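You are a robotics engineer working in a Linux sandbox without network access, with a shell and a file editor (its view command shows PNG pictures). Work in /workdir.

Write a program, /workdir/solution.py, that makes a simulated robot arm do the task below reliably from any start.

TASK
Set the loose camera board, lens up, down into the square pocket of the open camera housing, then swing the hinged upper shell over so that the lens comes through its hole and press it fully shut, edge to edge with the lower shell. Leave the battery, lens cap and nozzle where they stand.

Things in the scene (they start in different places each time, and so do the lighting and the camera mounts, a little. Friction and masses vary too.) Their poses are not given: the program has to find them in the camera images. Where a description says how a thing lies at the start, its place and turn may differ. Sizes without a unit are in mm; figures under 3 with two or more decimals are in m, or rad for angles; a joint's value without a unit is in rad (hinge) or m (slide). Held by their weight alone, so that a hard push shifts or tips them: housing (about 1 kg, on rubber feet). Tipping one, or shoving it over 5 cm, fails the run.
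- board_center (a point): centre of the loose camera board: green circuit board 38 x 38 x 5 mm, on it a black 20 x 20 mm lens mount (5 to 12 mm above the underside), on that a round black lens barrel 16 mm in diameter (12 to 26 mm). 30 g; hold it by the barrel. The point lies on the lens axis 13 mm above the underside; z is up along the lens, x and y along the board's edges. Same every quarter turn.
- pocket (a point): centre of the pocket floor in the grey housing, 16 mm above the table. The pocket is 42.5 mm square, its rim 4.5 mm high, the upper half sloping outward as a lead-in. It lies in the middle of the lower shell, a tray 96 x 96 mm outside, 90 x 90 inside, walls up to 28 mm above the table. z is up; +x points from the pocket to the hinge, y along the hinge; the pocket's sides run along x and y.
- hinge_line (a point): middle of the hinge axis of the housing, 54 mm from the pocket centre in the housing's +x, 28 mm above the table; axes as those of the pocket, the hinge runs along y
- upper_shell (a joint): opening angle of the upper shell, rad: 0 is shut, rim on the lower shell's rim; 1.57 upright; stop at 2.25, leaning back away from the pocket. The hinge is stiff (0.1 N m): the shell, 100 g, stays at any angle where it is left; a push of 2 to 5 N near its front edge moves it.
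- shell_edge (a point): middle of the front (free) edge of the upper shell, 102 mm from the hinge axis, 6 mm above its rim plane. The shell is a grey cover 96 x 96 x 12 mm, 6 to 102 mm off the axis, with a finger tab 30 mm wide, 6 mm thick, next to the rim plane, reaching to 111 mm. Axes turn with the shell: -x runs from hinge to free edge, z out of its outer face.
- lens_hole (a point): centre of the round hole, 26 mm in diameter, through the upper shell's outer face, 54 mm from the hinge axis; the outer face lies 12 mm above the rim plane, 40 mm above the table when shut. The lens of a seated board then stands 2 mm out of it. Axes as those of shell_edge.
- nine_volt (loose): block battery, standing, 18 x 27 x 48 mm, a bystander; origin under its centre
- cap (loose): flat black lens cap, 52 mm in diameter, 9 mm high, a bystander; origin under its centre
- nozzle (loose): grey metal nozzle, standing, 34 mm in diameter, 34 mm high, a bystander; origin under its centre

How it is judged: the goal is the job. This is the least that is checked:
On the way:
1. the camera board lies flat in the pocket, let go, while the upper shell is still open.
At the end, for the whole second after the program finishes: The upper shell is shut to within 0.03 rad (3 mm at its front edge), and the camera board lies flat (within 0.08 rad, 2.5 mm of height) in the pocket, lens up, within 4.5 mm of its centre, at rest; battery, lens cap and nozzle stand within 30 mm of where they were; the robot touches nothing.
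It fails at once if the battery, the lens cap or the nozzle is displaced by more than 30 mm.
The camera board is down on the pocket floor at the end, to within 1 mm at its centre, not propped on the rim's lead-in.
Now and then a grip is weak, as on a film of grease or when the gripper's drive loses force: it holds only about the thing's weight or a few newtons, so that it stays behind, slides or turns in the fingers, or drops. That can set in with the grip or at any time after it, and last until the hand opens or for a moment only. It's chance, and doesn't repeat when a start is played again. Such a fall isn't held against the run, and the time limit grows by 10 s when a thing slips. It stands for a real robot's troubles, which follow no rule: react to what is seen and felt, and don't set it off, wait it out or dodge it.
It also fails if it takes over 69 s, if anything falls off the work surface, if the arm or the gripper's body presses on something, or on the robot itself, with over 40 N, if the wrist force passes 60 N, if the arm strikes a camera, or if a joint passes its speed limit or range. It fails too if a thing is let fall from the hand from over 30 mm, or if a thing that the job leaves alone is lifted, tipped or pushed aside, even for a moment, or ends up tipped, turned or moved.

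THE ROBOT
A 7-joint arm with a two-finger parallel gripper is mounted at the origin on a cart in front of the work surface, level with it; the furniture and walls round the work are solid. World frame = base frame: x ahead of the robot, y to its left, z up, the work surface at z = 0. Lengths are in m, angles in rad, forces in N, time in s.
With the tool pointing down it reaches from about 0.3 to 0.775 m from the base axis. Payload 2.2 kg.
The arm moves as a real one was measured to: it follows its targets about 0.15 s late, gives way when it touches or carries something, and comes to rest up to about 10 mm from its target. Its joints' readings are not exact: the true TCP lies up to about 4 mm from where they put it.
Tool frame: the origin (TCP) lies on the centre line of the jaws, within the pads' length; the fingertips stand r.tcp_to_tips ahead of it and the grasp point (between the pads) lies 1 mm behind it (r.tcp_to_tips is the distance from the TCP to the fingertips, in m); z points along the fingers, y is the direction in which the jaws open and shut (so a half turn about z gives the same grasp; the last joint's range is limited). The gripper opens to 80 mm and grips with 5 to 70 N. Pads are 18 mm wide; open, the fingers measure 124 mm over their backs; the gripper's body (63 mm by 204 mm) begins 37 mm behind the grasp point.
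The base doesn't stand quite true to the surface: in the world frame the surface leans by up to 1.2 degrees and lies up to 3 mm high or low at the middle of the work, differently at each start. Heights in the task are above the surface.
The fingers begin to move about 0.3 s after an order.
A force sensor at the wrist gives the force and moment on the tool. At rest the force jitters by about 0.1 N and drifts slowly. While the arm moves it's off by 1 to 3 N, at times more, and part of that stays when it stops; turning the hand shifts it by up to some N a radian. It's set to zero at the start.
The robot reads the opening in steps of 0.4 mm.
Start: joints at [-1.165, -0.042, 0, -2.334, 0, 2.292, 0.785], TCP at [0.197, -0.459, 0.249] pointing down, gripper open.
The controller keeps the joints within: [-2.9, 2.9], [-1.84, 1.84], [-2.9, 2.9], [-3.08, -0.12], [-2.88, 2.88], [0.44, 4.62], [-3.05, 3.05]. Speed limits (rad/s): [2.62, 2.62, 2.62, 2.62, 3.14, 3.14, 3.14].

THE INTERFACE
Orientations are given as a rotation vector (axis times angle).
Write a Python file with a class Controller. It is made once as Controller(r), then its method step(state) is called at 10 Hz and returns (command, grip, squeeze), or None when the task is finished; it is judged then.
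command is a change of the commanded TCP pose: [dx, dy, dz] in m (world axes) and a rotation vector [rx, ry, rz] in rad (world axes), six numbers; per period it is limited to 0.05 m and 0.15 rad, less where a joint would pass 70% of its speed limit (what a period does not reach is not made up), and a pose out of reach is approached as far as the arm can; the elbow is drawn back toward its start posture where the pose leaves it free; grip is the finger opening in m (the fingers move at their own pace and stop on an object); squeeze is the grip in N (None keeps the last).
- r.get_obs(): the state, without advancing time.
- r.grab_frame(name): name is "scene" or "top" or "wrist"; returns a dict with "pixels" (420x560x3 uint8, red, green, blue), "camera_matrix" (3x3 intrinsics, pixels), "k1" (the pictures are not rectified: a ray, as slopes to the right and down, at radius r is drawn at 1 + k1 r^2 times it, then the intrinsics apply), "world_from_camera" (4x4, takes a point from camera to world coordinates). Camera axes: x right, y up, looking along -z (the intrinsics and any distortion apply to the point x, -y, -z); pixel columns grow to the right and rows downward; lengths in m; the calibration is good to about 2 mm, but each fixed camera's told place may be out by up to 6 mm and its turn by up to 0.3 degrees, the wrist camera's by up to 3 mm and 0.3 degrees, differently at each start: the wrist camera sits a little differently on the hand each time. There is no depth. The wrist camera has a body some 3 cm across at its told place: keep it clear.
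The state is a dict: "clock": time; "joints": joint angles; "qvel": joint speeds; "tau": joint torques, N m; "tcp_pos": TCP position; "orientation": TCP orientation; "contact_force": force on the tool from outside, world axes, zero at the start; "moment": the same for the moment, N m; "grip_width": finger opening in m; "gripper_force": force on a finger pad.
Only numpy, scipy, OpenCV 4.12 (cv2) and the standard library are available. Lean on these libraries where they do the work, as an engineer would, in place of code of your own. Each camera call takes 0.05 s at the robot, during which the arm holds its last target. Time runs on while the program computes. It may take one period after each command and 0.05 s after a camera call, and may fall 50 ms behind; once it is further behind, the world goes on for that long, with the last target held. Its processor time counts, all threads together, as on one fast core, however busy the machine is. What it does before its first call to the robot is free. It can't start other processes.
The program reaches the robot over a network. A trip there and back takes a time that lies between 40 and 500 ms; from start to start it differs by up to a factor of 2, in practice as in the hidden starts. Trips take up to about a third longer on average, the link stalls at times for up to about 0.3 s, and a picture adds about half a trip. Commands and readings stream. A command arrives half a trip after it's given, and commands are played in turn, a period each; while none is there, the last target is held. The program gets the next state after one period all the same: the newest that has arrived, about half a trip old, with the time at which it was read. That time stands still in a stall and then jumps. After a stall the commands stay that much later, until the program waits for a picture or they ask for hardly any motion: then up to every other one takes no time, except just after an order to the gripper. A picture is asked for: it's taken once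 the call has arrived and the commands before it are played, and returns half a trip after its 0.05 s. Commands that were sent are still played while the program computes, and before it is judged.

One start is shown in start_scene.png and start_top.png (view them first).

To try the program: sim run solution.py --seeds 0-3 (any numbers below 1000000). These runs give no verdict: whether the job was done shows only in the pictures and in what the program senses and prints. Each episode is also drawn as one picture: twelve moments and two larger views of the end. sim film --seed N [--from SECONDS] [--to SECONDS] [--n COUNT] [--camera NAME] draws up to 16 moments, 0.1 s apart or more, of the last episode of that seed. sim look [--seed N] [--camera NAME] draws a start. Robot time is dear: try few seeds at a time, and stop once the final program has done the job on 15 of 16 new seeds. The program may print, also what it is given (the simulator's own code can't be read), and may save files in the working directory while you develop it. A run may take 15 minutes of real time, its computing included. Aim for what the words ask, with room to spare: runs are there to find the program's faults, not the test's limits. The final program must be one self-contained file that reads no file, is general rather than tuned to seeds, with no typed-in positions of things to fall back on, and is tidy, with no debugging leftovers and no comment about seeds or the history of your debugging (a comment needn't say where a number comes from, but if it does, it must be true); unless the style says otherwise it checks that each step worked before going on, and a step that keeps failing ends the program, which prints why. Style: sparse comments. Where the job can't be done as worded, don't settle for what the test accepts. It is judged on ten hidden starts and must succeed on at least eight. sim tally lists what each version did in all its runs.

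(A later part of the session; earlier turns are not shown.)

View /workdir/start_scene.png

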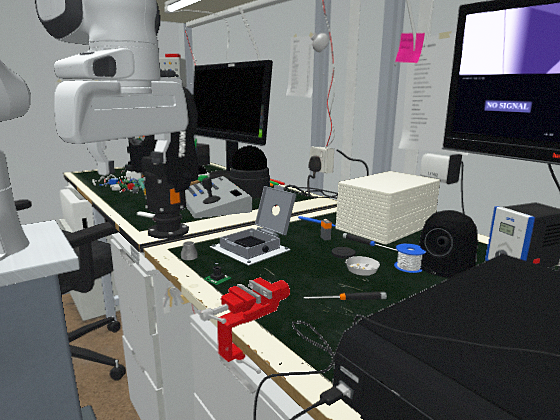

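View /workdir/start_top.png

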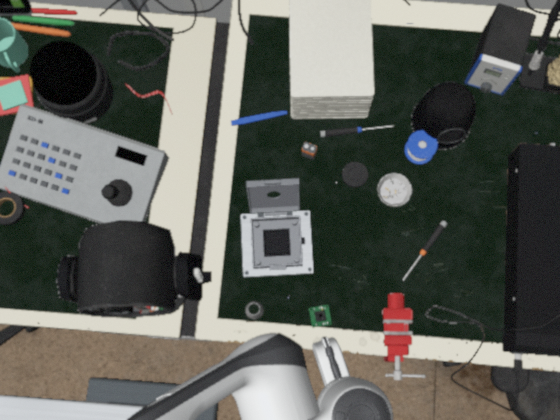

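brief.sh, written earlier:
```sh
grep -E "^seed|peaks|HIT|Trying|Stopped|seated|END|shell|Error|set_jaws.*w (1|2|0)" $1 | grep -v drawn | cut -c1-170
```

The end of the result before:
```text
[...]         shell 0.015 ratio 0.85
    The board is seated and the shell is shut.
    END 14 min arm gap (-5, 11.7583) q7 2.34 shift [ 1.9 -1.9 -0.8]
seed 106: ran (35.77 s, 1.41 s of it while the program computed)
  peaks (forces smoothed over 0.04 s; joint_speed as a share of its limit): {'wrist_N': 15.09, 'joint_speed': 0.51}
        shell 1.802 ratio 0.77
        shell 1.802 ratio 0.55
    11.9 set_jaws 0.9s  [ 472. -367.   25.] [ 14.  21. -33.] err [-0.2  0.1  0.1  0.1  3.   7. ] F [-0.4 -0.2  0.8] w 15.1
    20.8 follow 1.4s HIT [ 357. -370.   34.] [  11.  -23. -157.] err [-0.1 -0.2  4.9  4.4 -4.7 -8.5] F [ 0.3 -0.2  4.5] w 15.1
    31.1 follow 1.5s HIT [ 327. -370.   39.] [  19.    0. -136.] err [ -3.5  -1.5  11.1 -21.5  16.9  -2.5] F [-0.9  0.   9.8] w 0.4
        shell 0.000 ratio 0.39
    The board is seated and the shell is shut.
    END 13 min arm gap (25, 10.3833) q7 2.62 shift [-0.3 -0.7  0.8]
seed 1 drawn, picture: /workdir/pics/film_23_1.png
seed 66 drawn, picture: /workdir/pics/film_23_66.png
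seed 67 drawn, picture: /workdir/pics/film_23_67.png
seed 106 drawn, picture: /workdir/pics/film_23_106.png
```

```bash
cd /workdir; cat -n solution.py | sed -n 1,560p
```

```bash
cd /workdir; cat -n solution.py | sed -n 560,1100p
```

```bash
cd /workdir; cat dbg_tail.py; cat brief.sh; cat show.py; cat edlib.py; cat lg.py; sh brief.sh o.txt | tail -80; sim tally
```

```text
     1	"""Seat the camera board in the housing's pocket and shut the upper shell.
     2	
     3	Things have 4x4 poses whose origin lies under their centre. A hand pose is
     4	[x, y, z, lean about x, lean about y, yaw], with the yaw not wrapped.
     5	"""
     6	import itertools
     7	from collections import deque, namedtuple
     8	
     9	import cv2
    10	import numpy as np
    11	from scipy import ndimage
    12	from scipy.spatial.distance import cdist
    13	from scipy.spatial.transform import Rotation
    14	
    15	cv2.setNumThreads(1)
    16	
    17	MM = 1e-3
    18	UP = np.array([0, 0, 1.0, 0, 0, 0])
    19	WORK_AREA = np.array([[0.30, -0.58], [0.73, -0.16]])
    20	
    21	
    22	def block(x, y, z):
    23	    """Corners of a box, low corner first and high corner last, from its extents in mm."""
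    24	    return np.array(list(itertools.product(x, y, z))) * MM
    25	
    26	
    27	# Convex parts, in the frame of the thing they belong to.
    28	PCB = block((-19, 19), (-19, 19), (3.1, 4.8))
    29	MOUNT = block((-10, 10), (-10, 10), (5, 12))
    30	BARREL = np.array([(8 * np.cos(a), 8 * np.sin(a), z) for a in np.arange(12) * np.pi / 6 for z in (12, 26)]) * MM
    31	PLATE = block((-62, 62), (-68.2, 68.2), (2, 3))
    32	TRAY = block((-48, 48), (-48, 48), (3, 28))
    33	POCKET_BLOCK = np.vstack([block((-25.8, 25.8), (-25.8, 25.8), (6, 17)), block((-24.3, 24.3), (-24.3, 24.3), [20.5])])
    34	SHELL = block((-102, -6), (-48, 48), (0, 12))
    35	SHELL_FACE = SHELL[1::2]
    36	TAB = block((-111, -102), (-15, 15), (0, 6))
    37	HOLE = np.array([(13 * np.cos(a) - 54, 13 * np.sin(a), 11) for a in np.arange(36) * np.pi / 18]) * MM
    38	HINGE = np.array([54, 0, 28]) * MM
    39	SHUT_CASE = np.vstack([TRAY, SHELL_FACE + HINGE])
    40	POCKET_FLOOR = 16 * MM
    41	POCKET_HALF = 21.25 * MM
    42	
    43	# Outlines to fit: `sign` is that of the step in shade going outward.
    44	Outline = namedtuple("Outline", "part sign hidden_by backdrop", defaults=((), None))
    45	BOARD_OUTLINES = [Outline(PCB, -1, [BARREL, MOUNT]), Outline(MOUNT, 1, [BARREL], PCB * (0.85, 0.85, 1))]
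    46	OPEN_OUTLINES = [Outline(POCKET_BLOCK, 1), Outline(TRAY, 1), Outline(PLATE, -1, [TRAY])]
    47	SHUT_OUTLINES = [Outline(SHUT_CASE, 1), Outline(PLATE, -1, [SHUT_CASE])]
    48	
    49	# Keep-out volumes for the bench's fixed equipment; cylinders are (centre, axis, radius, half length).
    50	BENCH_BOXES = np.array([
    51	    [[0.335, -0.215, 0.15], [0.42, 0.01, 0.32]],    # pan-tilt unit's yoke
    52	    [[0.362, -0.235, 0.15], [0.394, -0.2, 0.19]],   # its socket
    53	    [[0.24, -0.60, 0.0], [0.40, -0.535, 0.06]],     # vice
    54	    [[0.738, -0.495, 0.0], [1.0, -0.33, 0.132]],    # stack of trays
    55	    [[0.47, -0.105, 0.0], [0.72, 0.25, 0.07]],      # console
    56	    [[0.28, -1.1, 0.0], [0.72, -0.72, 0.17]],       # black case
    57	])
    58	BENCH_CYLINDERS = [
    59	    ((0.37, -0.104, 0.278), 0, 0.086, 0.066),       # pan-tilt unit's head
    60	    ((0.378, -0.104, 0.1), 2, 0.065, 0.1),          # its column
    61	    ((0.60, -0.55, 0.0), 2, 0.038, 0.022),          # dish
    62	    ((0.685, -0.595, 0.0), 2, 0.034, 0.055),        # spool
    63	    ((0.75, -0.63, 0.0), 2, 0.065, 0.13),           # dome camera
    64	]
    65	
    66	# Spheres (x, y, z, radius) that cover the hand, in the tool frame.
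    67	BODY = np.array(
    68	    [(x, y, -48, 12) for x in (-9, 9) for y in np.linspace(-90, 90, 12)]
    69	    + [(0, y, -72, 25) for y in np.linspace(-79, 79, 8)]
    70	    + [(0, y, -102, 30) for y in np.linspace(-72, 72, 8)]
    71	    + [(x, y, -118, 14) for x in (-18, 18) for y in (-84, -64, -44, 44, 64, 84)]
    72	    + [(0, 0, -108, 36), (0, 0, -132, 46), (0, 60, -140, 30)]
    73	    + [(80, 9, -84, 22), (50, 6, -48, 2)]) * MM  # the camera and its line of sight
    74	FINGERS = np.array([(0, s * y, z, r) for s in (-1, 1)
    75	                    for y, z, r in ((23, -2, 10), (31, -26, 14))]) * MM
    76	PAD_CORNER = np.array([8.6, 47.7, -9.9]) * MM
    77	# Spheres that cover a carried board, in world axes from the TCP.
    78	LOAD = np.array([(18 * np.cos(a), 18 * np.sin(a), -15, 10) for a in np.arange(6) * np.pi / 3]) * MM
    79	
    80	SHOULDER = np.array([0, 0, 0.333])
    81	UPPER_ARM, FOREARM, ELBOW_CRANK, WRIST_CRANK, TOOL_LENGTH = 0.316, 0.384, 0.0825, 0.088, 0.211
    82	REST_JOINTS = np.array([-0.042, 0, 0, 2.292])  # joints 2, 3, 5, 6
    83	
    84	PERIOD = 0.1
    85	TRIM_GAIN = 0.14
    86	LEVEL_TRIM = TRIM_GAIN * (1 - UP)
    87	WANTED_SLACK = 16 * MM
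    88	JAW_OPENING = 36 * MM
    89	SQUEEZE = 30.0
    90	
    91	
    92	class Failure(Exception):
    93	    """A step that can't be completed."""
    94	
    95	
    96	class Retry(Failure):
    97	    """A step that went wrong in a way that a fresh grasp may mend."""
    98	
    99	
   100	def pose(position=(0, 0, 0), rotvec=(0, 0, 0)):
   101	    T = np.eye(4)
   102	    T[:3, :3] = Rotation.from_rotvec(rotvec).as_matrix()
   103	    T[:3, 3] = position
   104	    return T
   105	
   106	
   107	def apply(T, points):
   108	    return points @ T[:3, :3].T + T[:3, 3]
   109	
   110	
   111	def yaw_of(T):
   112	    return np.arctan2(T[..., 1, 0] - T[..., 0, 1], T[..., 0, 0] + T[..., 1, 1])
   113	
   114	
   115	def tilt_of(T):
   116	    return np.arccos(np.clip(T[..., 2, 2], -1, 1))
   117	
   118	
   119	def levelled(T):
   120	    """The pose without its tilt, if that is small enough to be noise."""
   121	    return pose(T[:3, 3], (0, 0, yaw_of(T))) if tilt_of(T) < 0.07 else T
   122	
   123	
   124	def wrap(angle, period=2 * np.pi):
   125	    return (angle + period / 2) % period - period / 2
   126	
   127	
   128	def unit(v):
   129	    return v / np.sqrt(dot(v, v) + 1e-18)
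   130	
   131	
   132	def dot(a, b):
   133	    return np.einsum("...i,...i", a, b)[..., None]
   134	
   135	
   136	def shell_pose(housing, angle):
   137	    return housing @ pose(HINGE, (0, angle, 0))
   138	
   139	
   140	def lean_rotation(hands):
   141	    return Rotation.from_rotvec(hands[..., 3:].reshape(-1, 3) * (1, 1, 0))
   142	
   143	
   144	def hand_axes(hands):
   145	    spin = Rotation.from_rotvec(hands[..., 3:].reshape(-1, 3) * (0, 0, 1))
   146	    axes = lean_rotation(hands).as_matrix() @ spin.as_matrix() * (1, -1, -1)
   147	    return axes.reshape(hands.shape[:-1] + (3, 3))
   148	
   149	
   150	def hand_matrix(hands):
   151	    T = np.zeros(hands.shape[:-1] + (4, 4))
   152	    T[..., :3, :3], T[..., :3, 3], T[..., 3, 3] = hand_axes(hands), hands[..., :3], 1
   153	    return T
   154	
   155	
   156	def hand_from_matrix(T, near_yaw):
   157	    upright = T * (1, -1, -1, 1)
   158	    lean = unit(upright[..., [1, 0], 2] * (-1, 1)) * tilt_of(upright)[..., None]
   159	    yaw = near_yaw + wrap(yaw_of(upright) - near_yaw)
   160	    return np.concatenate([T[..., :3, 3], lean, yaw[..., None]], -1)
   161	
   162	
   163	def same_quarter(T, like):
   164	    turn = yaw_of(like) - yaw_of(T)
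   165	    return T @ pose(rotvec=(0, 0, turn - wrap(turn, np.pi / 2)))
   166	
   167	
   168	# ---------------------------------------------------------------- vision
   169	
   170	class View:
   171	    def __init__(self, frame):
   172	        self.K, self.k1 = frame["camera_matrix"], frame["k1"]
   173	        self.eye = frame["world_from_camera"][:3, 3]
   174	        self.from_world = np.linalg.inv(frame["world_from_camera"])
   175	        red, green, blue = cv2.split(cv2.GaussianBlur(frame["pixels"].astype("f4"), (0, 0), 0.7))
   176	        self.grey = (red + green + blue) / 3
   177	        self.green = green - np.maximum(red, blue)
   178	        self.red = red - np.maximum(green, blue)
   179	
   180	    def project(self, points):
   181	        p = apply(self.from_world, points)
   182	        slope = p[..., :2] * (1, -1) / np.maximum(-p[..., 2:], 0.01)
   183	        r2 = np.minimum((slope ** 2).sum(-1, keepdims=True), 1.5)
   184	        return slope * (1 + self.k1 * r2) * np.diag(self.K)[:2] + self.K[:2, 2]
   185	
   186	    def visible(self, pixels, occluders=()):
   187	        """Which pixels are in the picture and off the occluders, given as convex point sets."""
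   188	        seen = ((pixels > 3) & (pixels < np.array(self.grey.shape[::-1]) - 4)).all(1)
   189	        for points in occluders:
   190	            hull = cv2.convexHull(self.project(points).astype("f4"))
   191	            seen &= np.array([cv2.pointPolygonTest(hull, p, True) < -3 for p in pixels.tolist()])
   192	        return seen
   193	
   194	    def outline(self, T, local):
   195	        """Points on a convex part's silhouette, in its own frame, and outward normals in the picture."""
   196	        pixels = self.project(apply(T, local))
   197	        hull = cv2.convexHull(pixels.astype("f4"), returnPoints=False).ravel()
   198	        points, normals = [], []
   199	        for i, j in zip(hull, np.roll(hull, -1)):
   200	            count = int(30 * np.linalg.norm(local[i] - local[j]) / np.ptp(local, axis=0).max())
   201	            du, dv = unit(pixels[j] - pixels[i])
   202	            points += [local[i] + t * (local[j] - local[i]) for t in np.linspace(0.07, 0.93, count)]
   203	            normals += [(dv, -du)] * count
   204	        return np.array(points), np.array(normals)
   205	
   206	    def plan_view(self, image, height, step, border):
   207	        """The work area and a border of so many cells, redrawn on a level grid."""
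   208	        axes = [np.arange(-border, int((hi - lo) / step) + border) * step + lo for lo, hi in WORK_AREA.T]
   209	        grid = np.stack(np.meshgrid(*axes, [height], indexing="ij"), -1)[:, :, 0]
   210	        return sample(image, self.project(grid), "constant")
   211	
   212	
   213	def sample(image, pixels, mode="nearest"):
   214	    return ndimage.map_coordinates(image, [pixels[..., 1], pixels[..., 0]], order=1, mode=mode)
   215	
   216	
   217	def edge_slopes(image, pixels, normals, reach):
   218	    offsets = np.arange(-reach - 0.5, reach + 0.6, 0.25)
   219	    profile = sample(image, pixels[:, None] + offsets[:, None] * normals[:, None])
   220	    return offsets[2:-2], profile[:, 4:] - profile[:, :-4]
   221	
   222	
   223	def fit_outline(view, image, parts, guess, spread, occluders, reaches, min_slope):
   224	    """Fit a thing's outlines to a picture; `spread` is how far off the guess may be.
   225	
   226	    Returns the pose and the share of the outline in view that lies on an edge.
   227	    """
   228	    x = np.zeros(6)
   229	    for reach in reaches:
   230	        T = guess @ pose(x[:3], x[3:])
   231	        outlines = []
   232	        for part, sign, hidden_by, backdrop in parts:
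   233	            points, normals = view.outline(T, part)
   234	            pixels = view.project(apply(T, points))
   235	            seen = view.visible(pixels, [*occluders, *(apply(T, cover) for cover in hidden_by)])
   236	            if backdrop is not None:
   237	                seen &= ~view.visible(pixels, [apply(T, backdrop)])
   238	            outlines.append((points, normals, seen, np.full(len(seen), sign)))
   239	        points, normals, seen, signs = map(np.concatenate, zip(*outlines))
   240	        pixels = view.project(apply(T, points))
   241	        offsets, slopes = edge_slopes(image, pixels, normals, reach)
   242	        slopes = slopes * signs[:, None]
   243	        miss = offsets[(slopes * (1 - 0.4 * (offsets / max(reach, 6)) ** 2)).argmax(1)]
   244	        found = seen & (slopes.max(1) > min_slope)
   245	        if found.sum() < 8:
   246	            return guess, 0.0
   247	        moved = [apply(guess @ pose(d[:3], d[3:]), points) for d in x + 1e-5 * np.eye(6)]
   248	        J = ((view.project(np.array(moved)) - pixels) * normals).sum(-1).T / 1e-5
   249	        prior, step = (1 + reach / 3) ** 2 / np.square(spread), np.zeros(6)
   250	        for scale in (reach, reach / 2, reach / 4, reach / 4):
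   251	            w = found / (1 + ((miss - J @ step) / scale) ** 2) ** 2
   252	            step = np.linalg.solve(J.T * w @ J + np.diag(prior), J.T * w @ miss - prior * x)
   253	        x += step
   254	    tolerance = np.maximum(1.5, 0.6 * MM * np.linalg.norm(J[:, :3], axis=1))
   255	    return guess @ pose(x[:3], x[3:]), (found & (abs(miss - J @ step) < tolerance)).sum() / seen.sum()
   256	
   257	
   258	def fit_housing(view, guess, spread, occluders=(), reaches=(24, 16, 10, 6, 4, 3)):
   259	    return fit_outline(view, view.grey, OPEN_OUTLINES, guess, spread, occluders, reaches, 5.0)
   260	
   261	
   262	def fit_board(view, guess, spread, occluders=(), reaches=(24, 16, 10, 6, 4, 3)):
   263	    return fit_outline(view, view.green, BOARD_OUTLINES, guess, spread, occluders, reaches, 2.0)
   264	
   265	
   266	def shell_support(view, housing, angle):
   267	    """How well the shell's outline and its hole lie on edges, were it open by this angle."""
   268	    T = shell_pose(housing, angle)
   269	    points, normals = view.outline(T, SHELL if angle > 0.8 else SHELL_FACE)
   270	    outer = points[:, 0] < -0.03
   271	    hole = view.project(apply(T, HOLE))
   272	    pixels = np.vstack([view.project(apply(T, points[outer])), hole])
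   273	    normals = np.vstack([normals[outer], unit(np.roll(hole, 1, 0) - np.roll(hole, -1, 0))[:, ::-1] * (1, -1)])
   274	    slopes = abs(edge_slopes(view.grey, pixels, normals, 0.5)[1]).max(1)[view.visible(pixels)]
   275	    return (slopes / (slopes + 12)).sum() / (len(slopes) + 10)
   276	
   277	
   278	def fit_shell_angle(sightings, angles):
   279	    return max(angles, key=lambda angle: sum(shell_support(*sighting, angle) for sighting in sightings))
   280	
   281	
   282	def best_match(plan, height, step, border, template, yaws, method):
   283	    u, v = np.mgrid[-border:border + 1, -border:border + 1] * step
   284	    matches = []
   285	    for yaw in yaws:
   286	        x, y = abs(u * np.cos(yaw) + v * np.sin(yaw)), abs(v * np.cos(yaw) - u * np.sin(yaw))
   287	        _, score, _, cell = cv2.minMaxLoc(cv2.matchTemplate(plan, template(x, y).astype("f4"), method))
   288	        matches.append((score, cell[::-1], yaw))
   289	    score, cell, yaw = max(matches)
   290	    return pose((*(WORK_AREA[0] + np.array(cell) * step), height), (0, 0, yaw)), score
   291	
   292	
   293	def find_housing(top):
   294	    def template(x, y):
   295	        ring = np.maximum(x, y)
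   296	        zones = [ring < POCKET_BLOCK[-1, 0], ring < TRAY[-1, 0], (x < PLATE[-1, 0]) & (y < PLATE[-1, 1])]
   297	        return np.select(zones, [0.1, 0.55, 1.0], 0.4)
   298	    plan = top.plan_view(top.grey, POCKET_FLOOR, 2 * MM, 42)
   299	    yaws = np.radians(np.arange(-45, 46, 5))
   300	    guess, _ = best_match(plan, 0, 2 * MM, 42, template, yaws, cv2.TM_CCOEFF_NORMED)
   301	    housing, support = fit_housing(top, guess, (0.01, 0.01, 1e-4, 1e-3, 1e-3, 0.2), reaches=(4, 3, 2, 2))
   302	    return housing if support > 0.4 else None
< truncated lines 303-309 >
...green / green.sum() - ~green / (~green).sum()
   310	    plan = view.plan_view(view.green, height + PCB[-1, 2], 2 * MM, 16).clip(max(12, np.median(view.green)), 90)
   311	    yaws = np.radians(np.arange(-45, 45, 5))
   312	    board, score = best_match(plan, height, 2 * MM, 16, template, yaws, cv2.TM_CCORR)
   313	    return board if score > 3.5 else None
   314	
   315	
   316	def refine_board(view, guess, occluders):
   317	    """Fit a resting board, as lying level if that explains the picture."""
   318	    board, support = fit_board(view, guess, (0.004, 0.004, 0.004, 0.01, 0.01, 0.1), occluders)
   319	    if support < 0.85:
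   320	        for tilt in [(0, 0, 0), (0.3, 0, 0), (-0.3, 0, 0), (0, 0.3, 0), (0, -0.3, 0)]:
   321	            other, share = fit_board(view, guess @ pose(rotvec=tilt), (0.006, 0.006, 0.008, 0.2, 0.2, 0.2), occluders)
   322	            if share - 0.1 > support:
   323	                board, support = other, share - 0.1
   324	    tilted, share = fit_board(view, board, (0.002, 0.002, 0.002, 0.1, 0.1, 0.05), occluders, (4, 3, 2))
   325	    return (tilted, share) if tilt_of(tilted) > 0.05 and share >= support else (board, support)
   326	
   327	
   328	def wrist_camera_shift(view):
   329	    """How far the camera sits from its told place, by the open pads' corners; the view is in the tool frame."""
   330	    v, u = np.mgrid[-14:15, -14:15]
   331	    marks, found = PAD_CORNER * [(1, -1, 1), (1, 1, 1)], []
   332	    for side, (column, row) in zip((-1, 1), view.project(marks).astype(int)):
   333	        bearing = np.degrees(np.arctan2(v, side * u))
   334	        shades = np.select([bearing >= 107 - 3 * side, bearing > 50], [0.5, 1], 0).astype("f4")
   335	        mask = ((bearing > 50) | (bearing < -115)).astype("u1")
   336	        window = np.log(cv2.getRectSubPix(view.grey, (69, 69), (int(column), int(row))) + 10)
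   337	        _, score, _, cell = cv2.minMaxLoc(cv2.matchTemplate(window, shades, cv2.TM_CCOEFF_NORMED, mask=mask))
   338	        if not 0.8 < score <= 1:
   339	            return np.zeros(3)
   340	        found.append(np.add(cell, (column - 20, row - 20)))
   341	    J = np.array([(view.project(marks - d) - view.project(marks)).ravel() / MM for d in MM * np.eye(3)]).T
   342	    return np.linalg.lstsq(J, (found - view.project(marks)).ravel(), rcond=None)[0].clip(-3.5 * MM, 3.5 * MM)
   343	
   344	
   345	def find_bystanders(top, things):
   346	    """Upright cylinders (x, y, radius, height) for the battery and the nozzle; the cap is too low to matter."""
   347	    def peak(score, step, taken):
   348	        cells = np.argwhere(score == ndimage.maximum_filter(score, 15))
   349	        places = WORK_AREA[0] + cells * step
   350	        points = np.c_[places, np.full(len(places), 0.04)]
   351	        sight_lines = points + np.linspace(0, 0.25, 16)[:, None, None] * (top.eye - points)
   352	        free = bench_distance(sight_lines).min(0) > 0.01
   353	        for T, radius in taken:
   354	            free &= np.linalg.norm(places - T[:2, 3], axis=1) > radius
   355	        return places[np.argmax(np.where(free, score[tuple(cells.T)], -np.inf))]
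   356	
   357	    copper = np.maximum(top.red, 0) * (top.grey < 140)
   358	    battery = peak(ndimage.gaussian_filter(top.plan_view(copper, 0.04, 2 * MM, 0), 4), 2 * MM, things)
   359	    near = np.mgrid[-18:19, -18:19, 48:49].reshape(3, -1).T * MM + (*battery, 0)
   360	    shade = sample(top.grey, top.project(near))
   361	    battery = near[shade >= np.percentile(shade, 85), :2].mean(0)
   362	
   363	    # The nozzle's mouth shows as a thin bright ring.
   364	    plan = top.plan_view(top.grey, 0.034, 1.5 * MM, 0)
   365	    ridges = []
   366	    for a in np.arange(16) * np.pi / 8:
   367	        inner, ring, outer = (
   368	            cv2.warpAffine(plan, np.array([[1, 0, r * np.cos(a)], [0, 1, r * np.sin(a)]]),
   369	                           plan.shape[::-1], borderMode=cv2.BORDER_REPLICATE) for r in (4.5, 7.3, 10))
   370	        ridges.append(np.minimum(abs(ring - inner), 15) + np.minimum(abs(ring - outer), 15)
   371	                      + 2 * np.clip(ring - np.maximum(inner, outer), 0, 12))
   372	    nozzle = peak(np.mean(ridges, 0), 1.5 * MM, [*things, (pose((*battery, 0)), 0.04)])
   373	    return np.array([[*battery, 0.02, 0.05], [*nozzle, 0.019, 0.034]])
   374	
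   375	
   376	def find_bare_places(top):
   377	    """Places where the mat looks plain for a board's length around."""
   378	    plan = ndimage.gaussian_filter(top.plan_view(top.grey - 2 * top.green, 0, 4 * MM, 0), 1.5)
   379	    bare = ndimage.maximum_filter(plan, 19) - ndimage.minimum_filter(plan, 19) < 22
   380	    places = WORK_AREA[0] + (np.argwhere(bare[4::4, 4::4]) + 1) * 16 * MM
   381	    return np.c_[places, np.zeros(len(places))]
   382	
   383	
   384	# ---------------------------------------------------------------- planning
   385	
   386	def outside(*gaps):
   387	    """Signed distance from the gaps along perpendicular directions."""
   388	    return np.sqrt(sum(np.maximum(g, 0) ** 2 for g in gaps)) + np.minimum(np.maximum.reduce(gaps), 0)
   389	
   390	
   391	def box_distance(xyz, box):
   392	    return outside(*(np.maximum(lo - v, v - hi) for v, lo, hi in zip(xyz, box[0].tolist(), box[-1].tolist())))
   393	
   394	
   395	def bench_distance(points):
   396	    xyz = np.moveaxis(points, -1, 0)
   397	    distances = [box_distance(xyz, box) for box in BENCH_BOXES]
   398	    for centre, axis, radius, half in BENCH_CYLINDERS:
   399	        d = [v - c for v, c in zip(xyz, centre)]
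   400	        along = d.pop(axis)
   401	        distances.append(outside(abs(along) - half, np.hypot(*d) - radius))
   402	    return np.minimum.reduce(distances)
   403	
   404	
   405	def elbow_swivel(joints):
   406	    return np.arcsin(np.sin(joints[1]) * np.sin(joints[2]))
   407	
   408	
   409	def solve_arm(head, tool, swivel):
   410	    """Wrist centre, forearm axis, axis of joint 6 and joints 2, 3, 5, 6, for an elbow swung out by `swivel`."""
   411	    def corner(a, b, opposite):
   412	        return np.arccos(np.clip((a ** 2 + b ** 2 - opposite ** 2) / (2 * a * b), -1, 1))
   413	    upper, fore = np.hypot(UPPER_ARM, ELBOW_CRANK), np.hypot(FOREARM, ELBOW_CRANK)
   414	    forearm = unit(head * (1, 1, 0)) - UP[:3]
   415	    for _ in range(4):
   416	        offset = unit(forearm - dot(forearm, tool) * tool)
   417	        wrist = head - WRIST_CRANK * offset
   418	        along = unit(wrist - SHOULDER)
   419	        span, left = dot(along, wrist - SHOULDER), unit(np.cross(UP[:3], along))
   420	        elbow = np.cross(along, left) * np.cos(swivel) - left * np.sin(swivel)
   421	        bend = corner(fore, span, upper) + np.arctan2(ELBOW_CRANK, FOREARM)
   422	        forearm = along * np.cos(bend) - elbow * np.sin(bend)
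   423	    rise = corner(upper, span, fore) + np.arctan2(ELBOW_CRANK, UPPER_ARM)
   424	    axis3, axis4, axis6 = along * np.cos(rise) + elbow * np.sin(rise), np.cross(elbow, along), np.cross(offset, tool)
   425	    return wrist, forearm, axis6, np.hstack([
   426	        np.arccos(axis3[:, 2:].clip(-1, 1)),
   427	        np.arctan2(axis4[:, 2:], np.maximum(np.cross(axis3, axis4)[:, 2:], 0.15)),
   428	        np.arctan2(dot(np.cross(axis4, axis6), forearm), dot(axis4, axis6)),
   429	        np.arccos(-dot(forearm, tool).clip(-1, 1))])
   430	
   431	
   432	def arm_posture(hands, axes, swivel=None):
   433	    """Spheres covering wrist and forearm, and the least joint margin in rad."""
   434	    tool = axes[:, :, 2]
   435	    head = hands[:, :3] - TOOL_LENGTH * tool
   436	    if swivel is None:
   437	        # The elbow comes to rest where the middle joints are nearest their start.
   438	        swivel = np.zeros((len(hands), 1))
   439	        for _ in range(2):
   440	            joints = solve_arm(head, tool, swivel)[3]
   441	            rate = wrap(solve_arm(head, tool, swivel + 0.02)[3] - joints) / 0.02
   442	            swivel += (dot(rate, REST_JOINTS - joints) / dot(rate, rate)).clip(-0.35, 0.35)
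   443	    wrist, forearm, side, joints = solve_arm(head, tool, swivel)
   444	    level = lean_rotation(hands).apply(np.cross(tool, side), inverse=True)
   445	    q5, q6, q7 = joints[:, 2], joints[:, 3], np.pi / 4 + np.arctan2(level[:, 1], level[:, 0]) - hands[:, 5]
   446	    stretch = 0.70 - np.linalg.norm(wrist - SHOULDER, axis=1)
   447	    margin = np.minimum.reduce([1.8 - abs(q5), 3.0 - q6, q6 - 1.1, 2.92 - abs(q7), 8 * stretch])
   448	    links = [(0, 0, 0.052), (0, 0.075, 0.055), (0.05, 0.09, 0.036), (0.09, 0.085, 0.034),
   449	             (0.13, 0.075, 0.036), (0.18, 0.045, 0.05), (0.23, 0, 0.06), (0.29, 0, 0.06)]
   450	    centres = [wrist - back * forearm + out * side for back, out, _ in links]
   451	    centres += [head - 0.03 * tool, head + 0.015 * tool]
   452	    return np.stack(centres, 1), np.array([r for _, _, r in links] + [0.05, 0.05]), margin
   453	
   454	
   455	def crowding(slack):
   456	    return 10 * (np.maximum(WANTED_SLACK - slack, 0) / WANTED_SLACK) ** 2 + 50 * (slack < 0)
   457	
   458	
   459	def approach(hands):
   460	    """The way in to a hand pose: lookout, just above, and the pose itself."""
   461	    above = hands + 0.012 * UP
   462	    lookout = above.copy()
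   463	    lookout[..., :3] -= 0.045 * hand_axes(hands)[..., 2]
   464	    return np.stack([lookout, above, hands])
   465	
   466	
   467	def grasp_hand(board, turn, pitch):
   468	    """The hand on the board's barrel, leaning away from its camera by `pitch`."""
   469	    height = MOUNT[-1, 2] + 0.002 + 0.0095 * abs(np.sin(pitch)) + 0.008 * np.cos(pitch)
   470	    local = np.stack(np.broadcast_arrays(0, 0, height, pitch * np.sin(turn), -pitch * np.cos(turn), turn), -1)
   471	    return hand_from_matrix(board @ hand_matrix(local), yaw_of(board) + turn)
   472	
   473	
   474	def centred_in_jaws(board):
   475	    """Where the shutting pads leave a board whose pose in the tool frame is given."""
   476	    barrel, axis = apply(board, BARREL.mean(0)), board[:3, 2]
   477	    return pose(barrel * (1, 0, 1), np.cross(axis, unit(axis * (1, 0, 1)))) @ pose(-barrel) @ board
   478	
   479	
   480	def pushing_hand(housing, angle, offset, attitudes):
   481	    """The hand with its shut fingertips on the shell's outer face, near the free edge."""
   482	    shell = shell_pose(housing, angle)
   483	    hands = np.concatenate([np.zeros_like(attitudes), attitudes], -1)
   484	    normal = shell[:3, 2] @ hand_axes(hands)
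   485	    depth = abs(normal) @ (0.008, 0.012, 0.008)
   486	    hands[..., :3] = apply(shell, np.array([-0.087, offset, SHELL[-1, 2]])) + depth[..., None] * shell[:3, 2]
   487	    return hands
   488	
   489	
   490	def travel_time(steps, speed=0.25, turn_rate=1.2):
   491	    return np.maximum(np.linalg.norm(steps[..., :3], axis=-1) / speed,
   492	                      np.linalg.norm(steps[..., 3:], axis=-1) / turn_rate)
   493	
   494	
   495	class Workspace:
   496	    """What stands where, and hand poses and routes that keep clear of it."""
   497	
   498	    GRID_ORIGIN, GRID_STEP = np.array([0.1, -0.8, 0.0]), 4 * MM
   499	    PITCHES = np.radians(np.arange(-30, 56, 5))
   500	    TURNS = np.radians(np.arange(0, 90, 5))
   501	    QUARTERS = np.arange(-3, 3) * np.pi / 2
   502	    REGRASP_COST = 5.0
   503	
   504	    def __init__(self):
   505	        cells = np.moveaxis(np.indices((200, 220, 130), dtype="f4"), 0, -1)
   506	        self.bench = np.array([bench_distance(c * self.GRID_STEP + self.GRID_ORIGIN) for c in cells], "f4")
   507	        self.random = np.random.default_rng(0)
   508	        self.housing = self.shell_angle = self.board = self.bystanders = self.bare_places = None
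   509	
   510	    def bench_gap(self, points):
   511	        cells = np.moveaxis((points - self.GRID_ORIGIN) / self.GRID_STEP, -1, 0)
   512	        return ndimage.map_coordinates(self.bench, cells, order=0, mode="nearest")
   513	
   514	    def arm_gap(self, hands, swivel=None):
   515	        centres, radii, _ = arm_posture(hands, hand_axes(hands), swivel)
   516	        return (self.bench_gap(centres) - radii).min(1)
   517	
   518	    def slack(self, hands, loaded=False, pushing_at=None):
   519	        """Least room to spare at each hand pose, in m; the fingers don't count while they push the shell."""
   520	        shape, hands = hands.shape[:-1], hands.reshape(-1, 6)
   521	        axes = hand_axes(hands)
   522	        spheres = np.vstack([BODY, FINGERS]) if pushing_at is None else BODY
   523	        points, radii = hands[:, None, :3] + spheres[:, :3] @ axes.transpose(0, 2, 1), spheres[:, 3]
   524	        if loaded:
   525	            points, radii = np.hstack([points, hands[:, None, :3] + LOAD[:, :3]]), np.r_[radii, LOAD[:, 3]]
   526	
   527	        def seen_from(T):
   528	            return np.moveaxis(apply(np.linalg.inv(T), points), -1, 0).astype("f4", order="C")
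   529	
   530	        x, y, z = seen_from(self.housing)
   531	        walls = outside(abs(np.maximum(abs(x), abs(y)) - 0.0465) - 0.0015, z - 0.028)
   532	        on_shell = seen_from(shell_pose(self.housing, self.shell_angle if pushing_at is None else pushing_at))
   533	        x, y, z = seen_from(np.eye(4))
   534	        gaps = [z + 0.004, walls, box_distance(on_shell, SHELL), box_distance(on_shell, TAB),
   535	                self.bench_gap(points) - 0.004]
   536	        gaps += [outside(np.hypot(x - bx, y - by) - r, z - h) for bx, by, r, h in self.bystanders.tolist()]
   537	        centres, arm_radii, joint_margin = arm_posture(hands, axes)
   538	        arm = (self.bench_gap(centres) - arm_radii).min(1)
   539	        hand = (np.minimum.reduce(gaps) - radii).min(1)
   540	        return np.minimum.reduce([hand, (arm - 0.004) * 0.6, joint_margin * 0.12]).reshape(shape)
   541	
   542	    def grasp_table(self, board):
   543	        """Hand poses and their costs, indexed by turn on the board, pitch and quarter turn."""
   544	        turn, pitch, quarter = np.meshgrid(self.TURNS, self.PITCHES, self.QUARTERS, indexing="ij")
   545	        hands = grasp_hand(same_quarter(board, np.eye(4)), turn + quarter, pitch)
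   546	        return hands, crowding(self.slack(approach(hands)[::2]).min(0)) + pitch ** 2 * np.where(pitch < 0, 3, 1)
   547	
   548	    def seat(self):
   549	        return self.housing @ pose((0, 0, POCKET_FLOOR))
   550	
   551	    def free_spot(self):
   552	        """The bare place on the mat with most room round it, for changing grip."""
   553	        places = self.bare_places + self.housing[2, 3] * UP[:3]
   554	        if not len(places):
   555	            return None
   556	        grips = grasp_hand(np.eye(4), *np.mgrid[-2:2.1:0.5, 0:1:0.45].reshape(2, -1))
   557	        slack = self.slack(np.c_[places, np.zeros_like(places)][:, None] + grips)
   558	        return places[slack.clip(0, WANTED_SLACK).mean(1).argmax()]
   559	
   560	    def plan_transfer(self, yaw_now):
```

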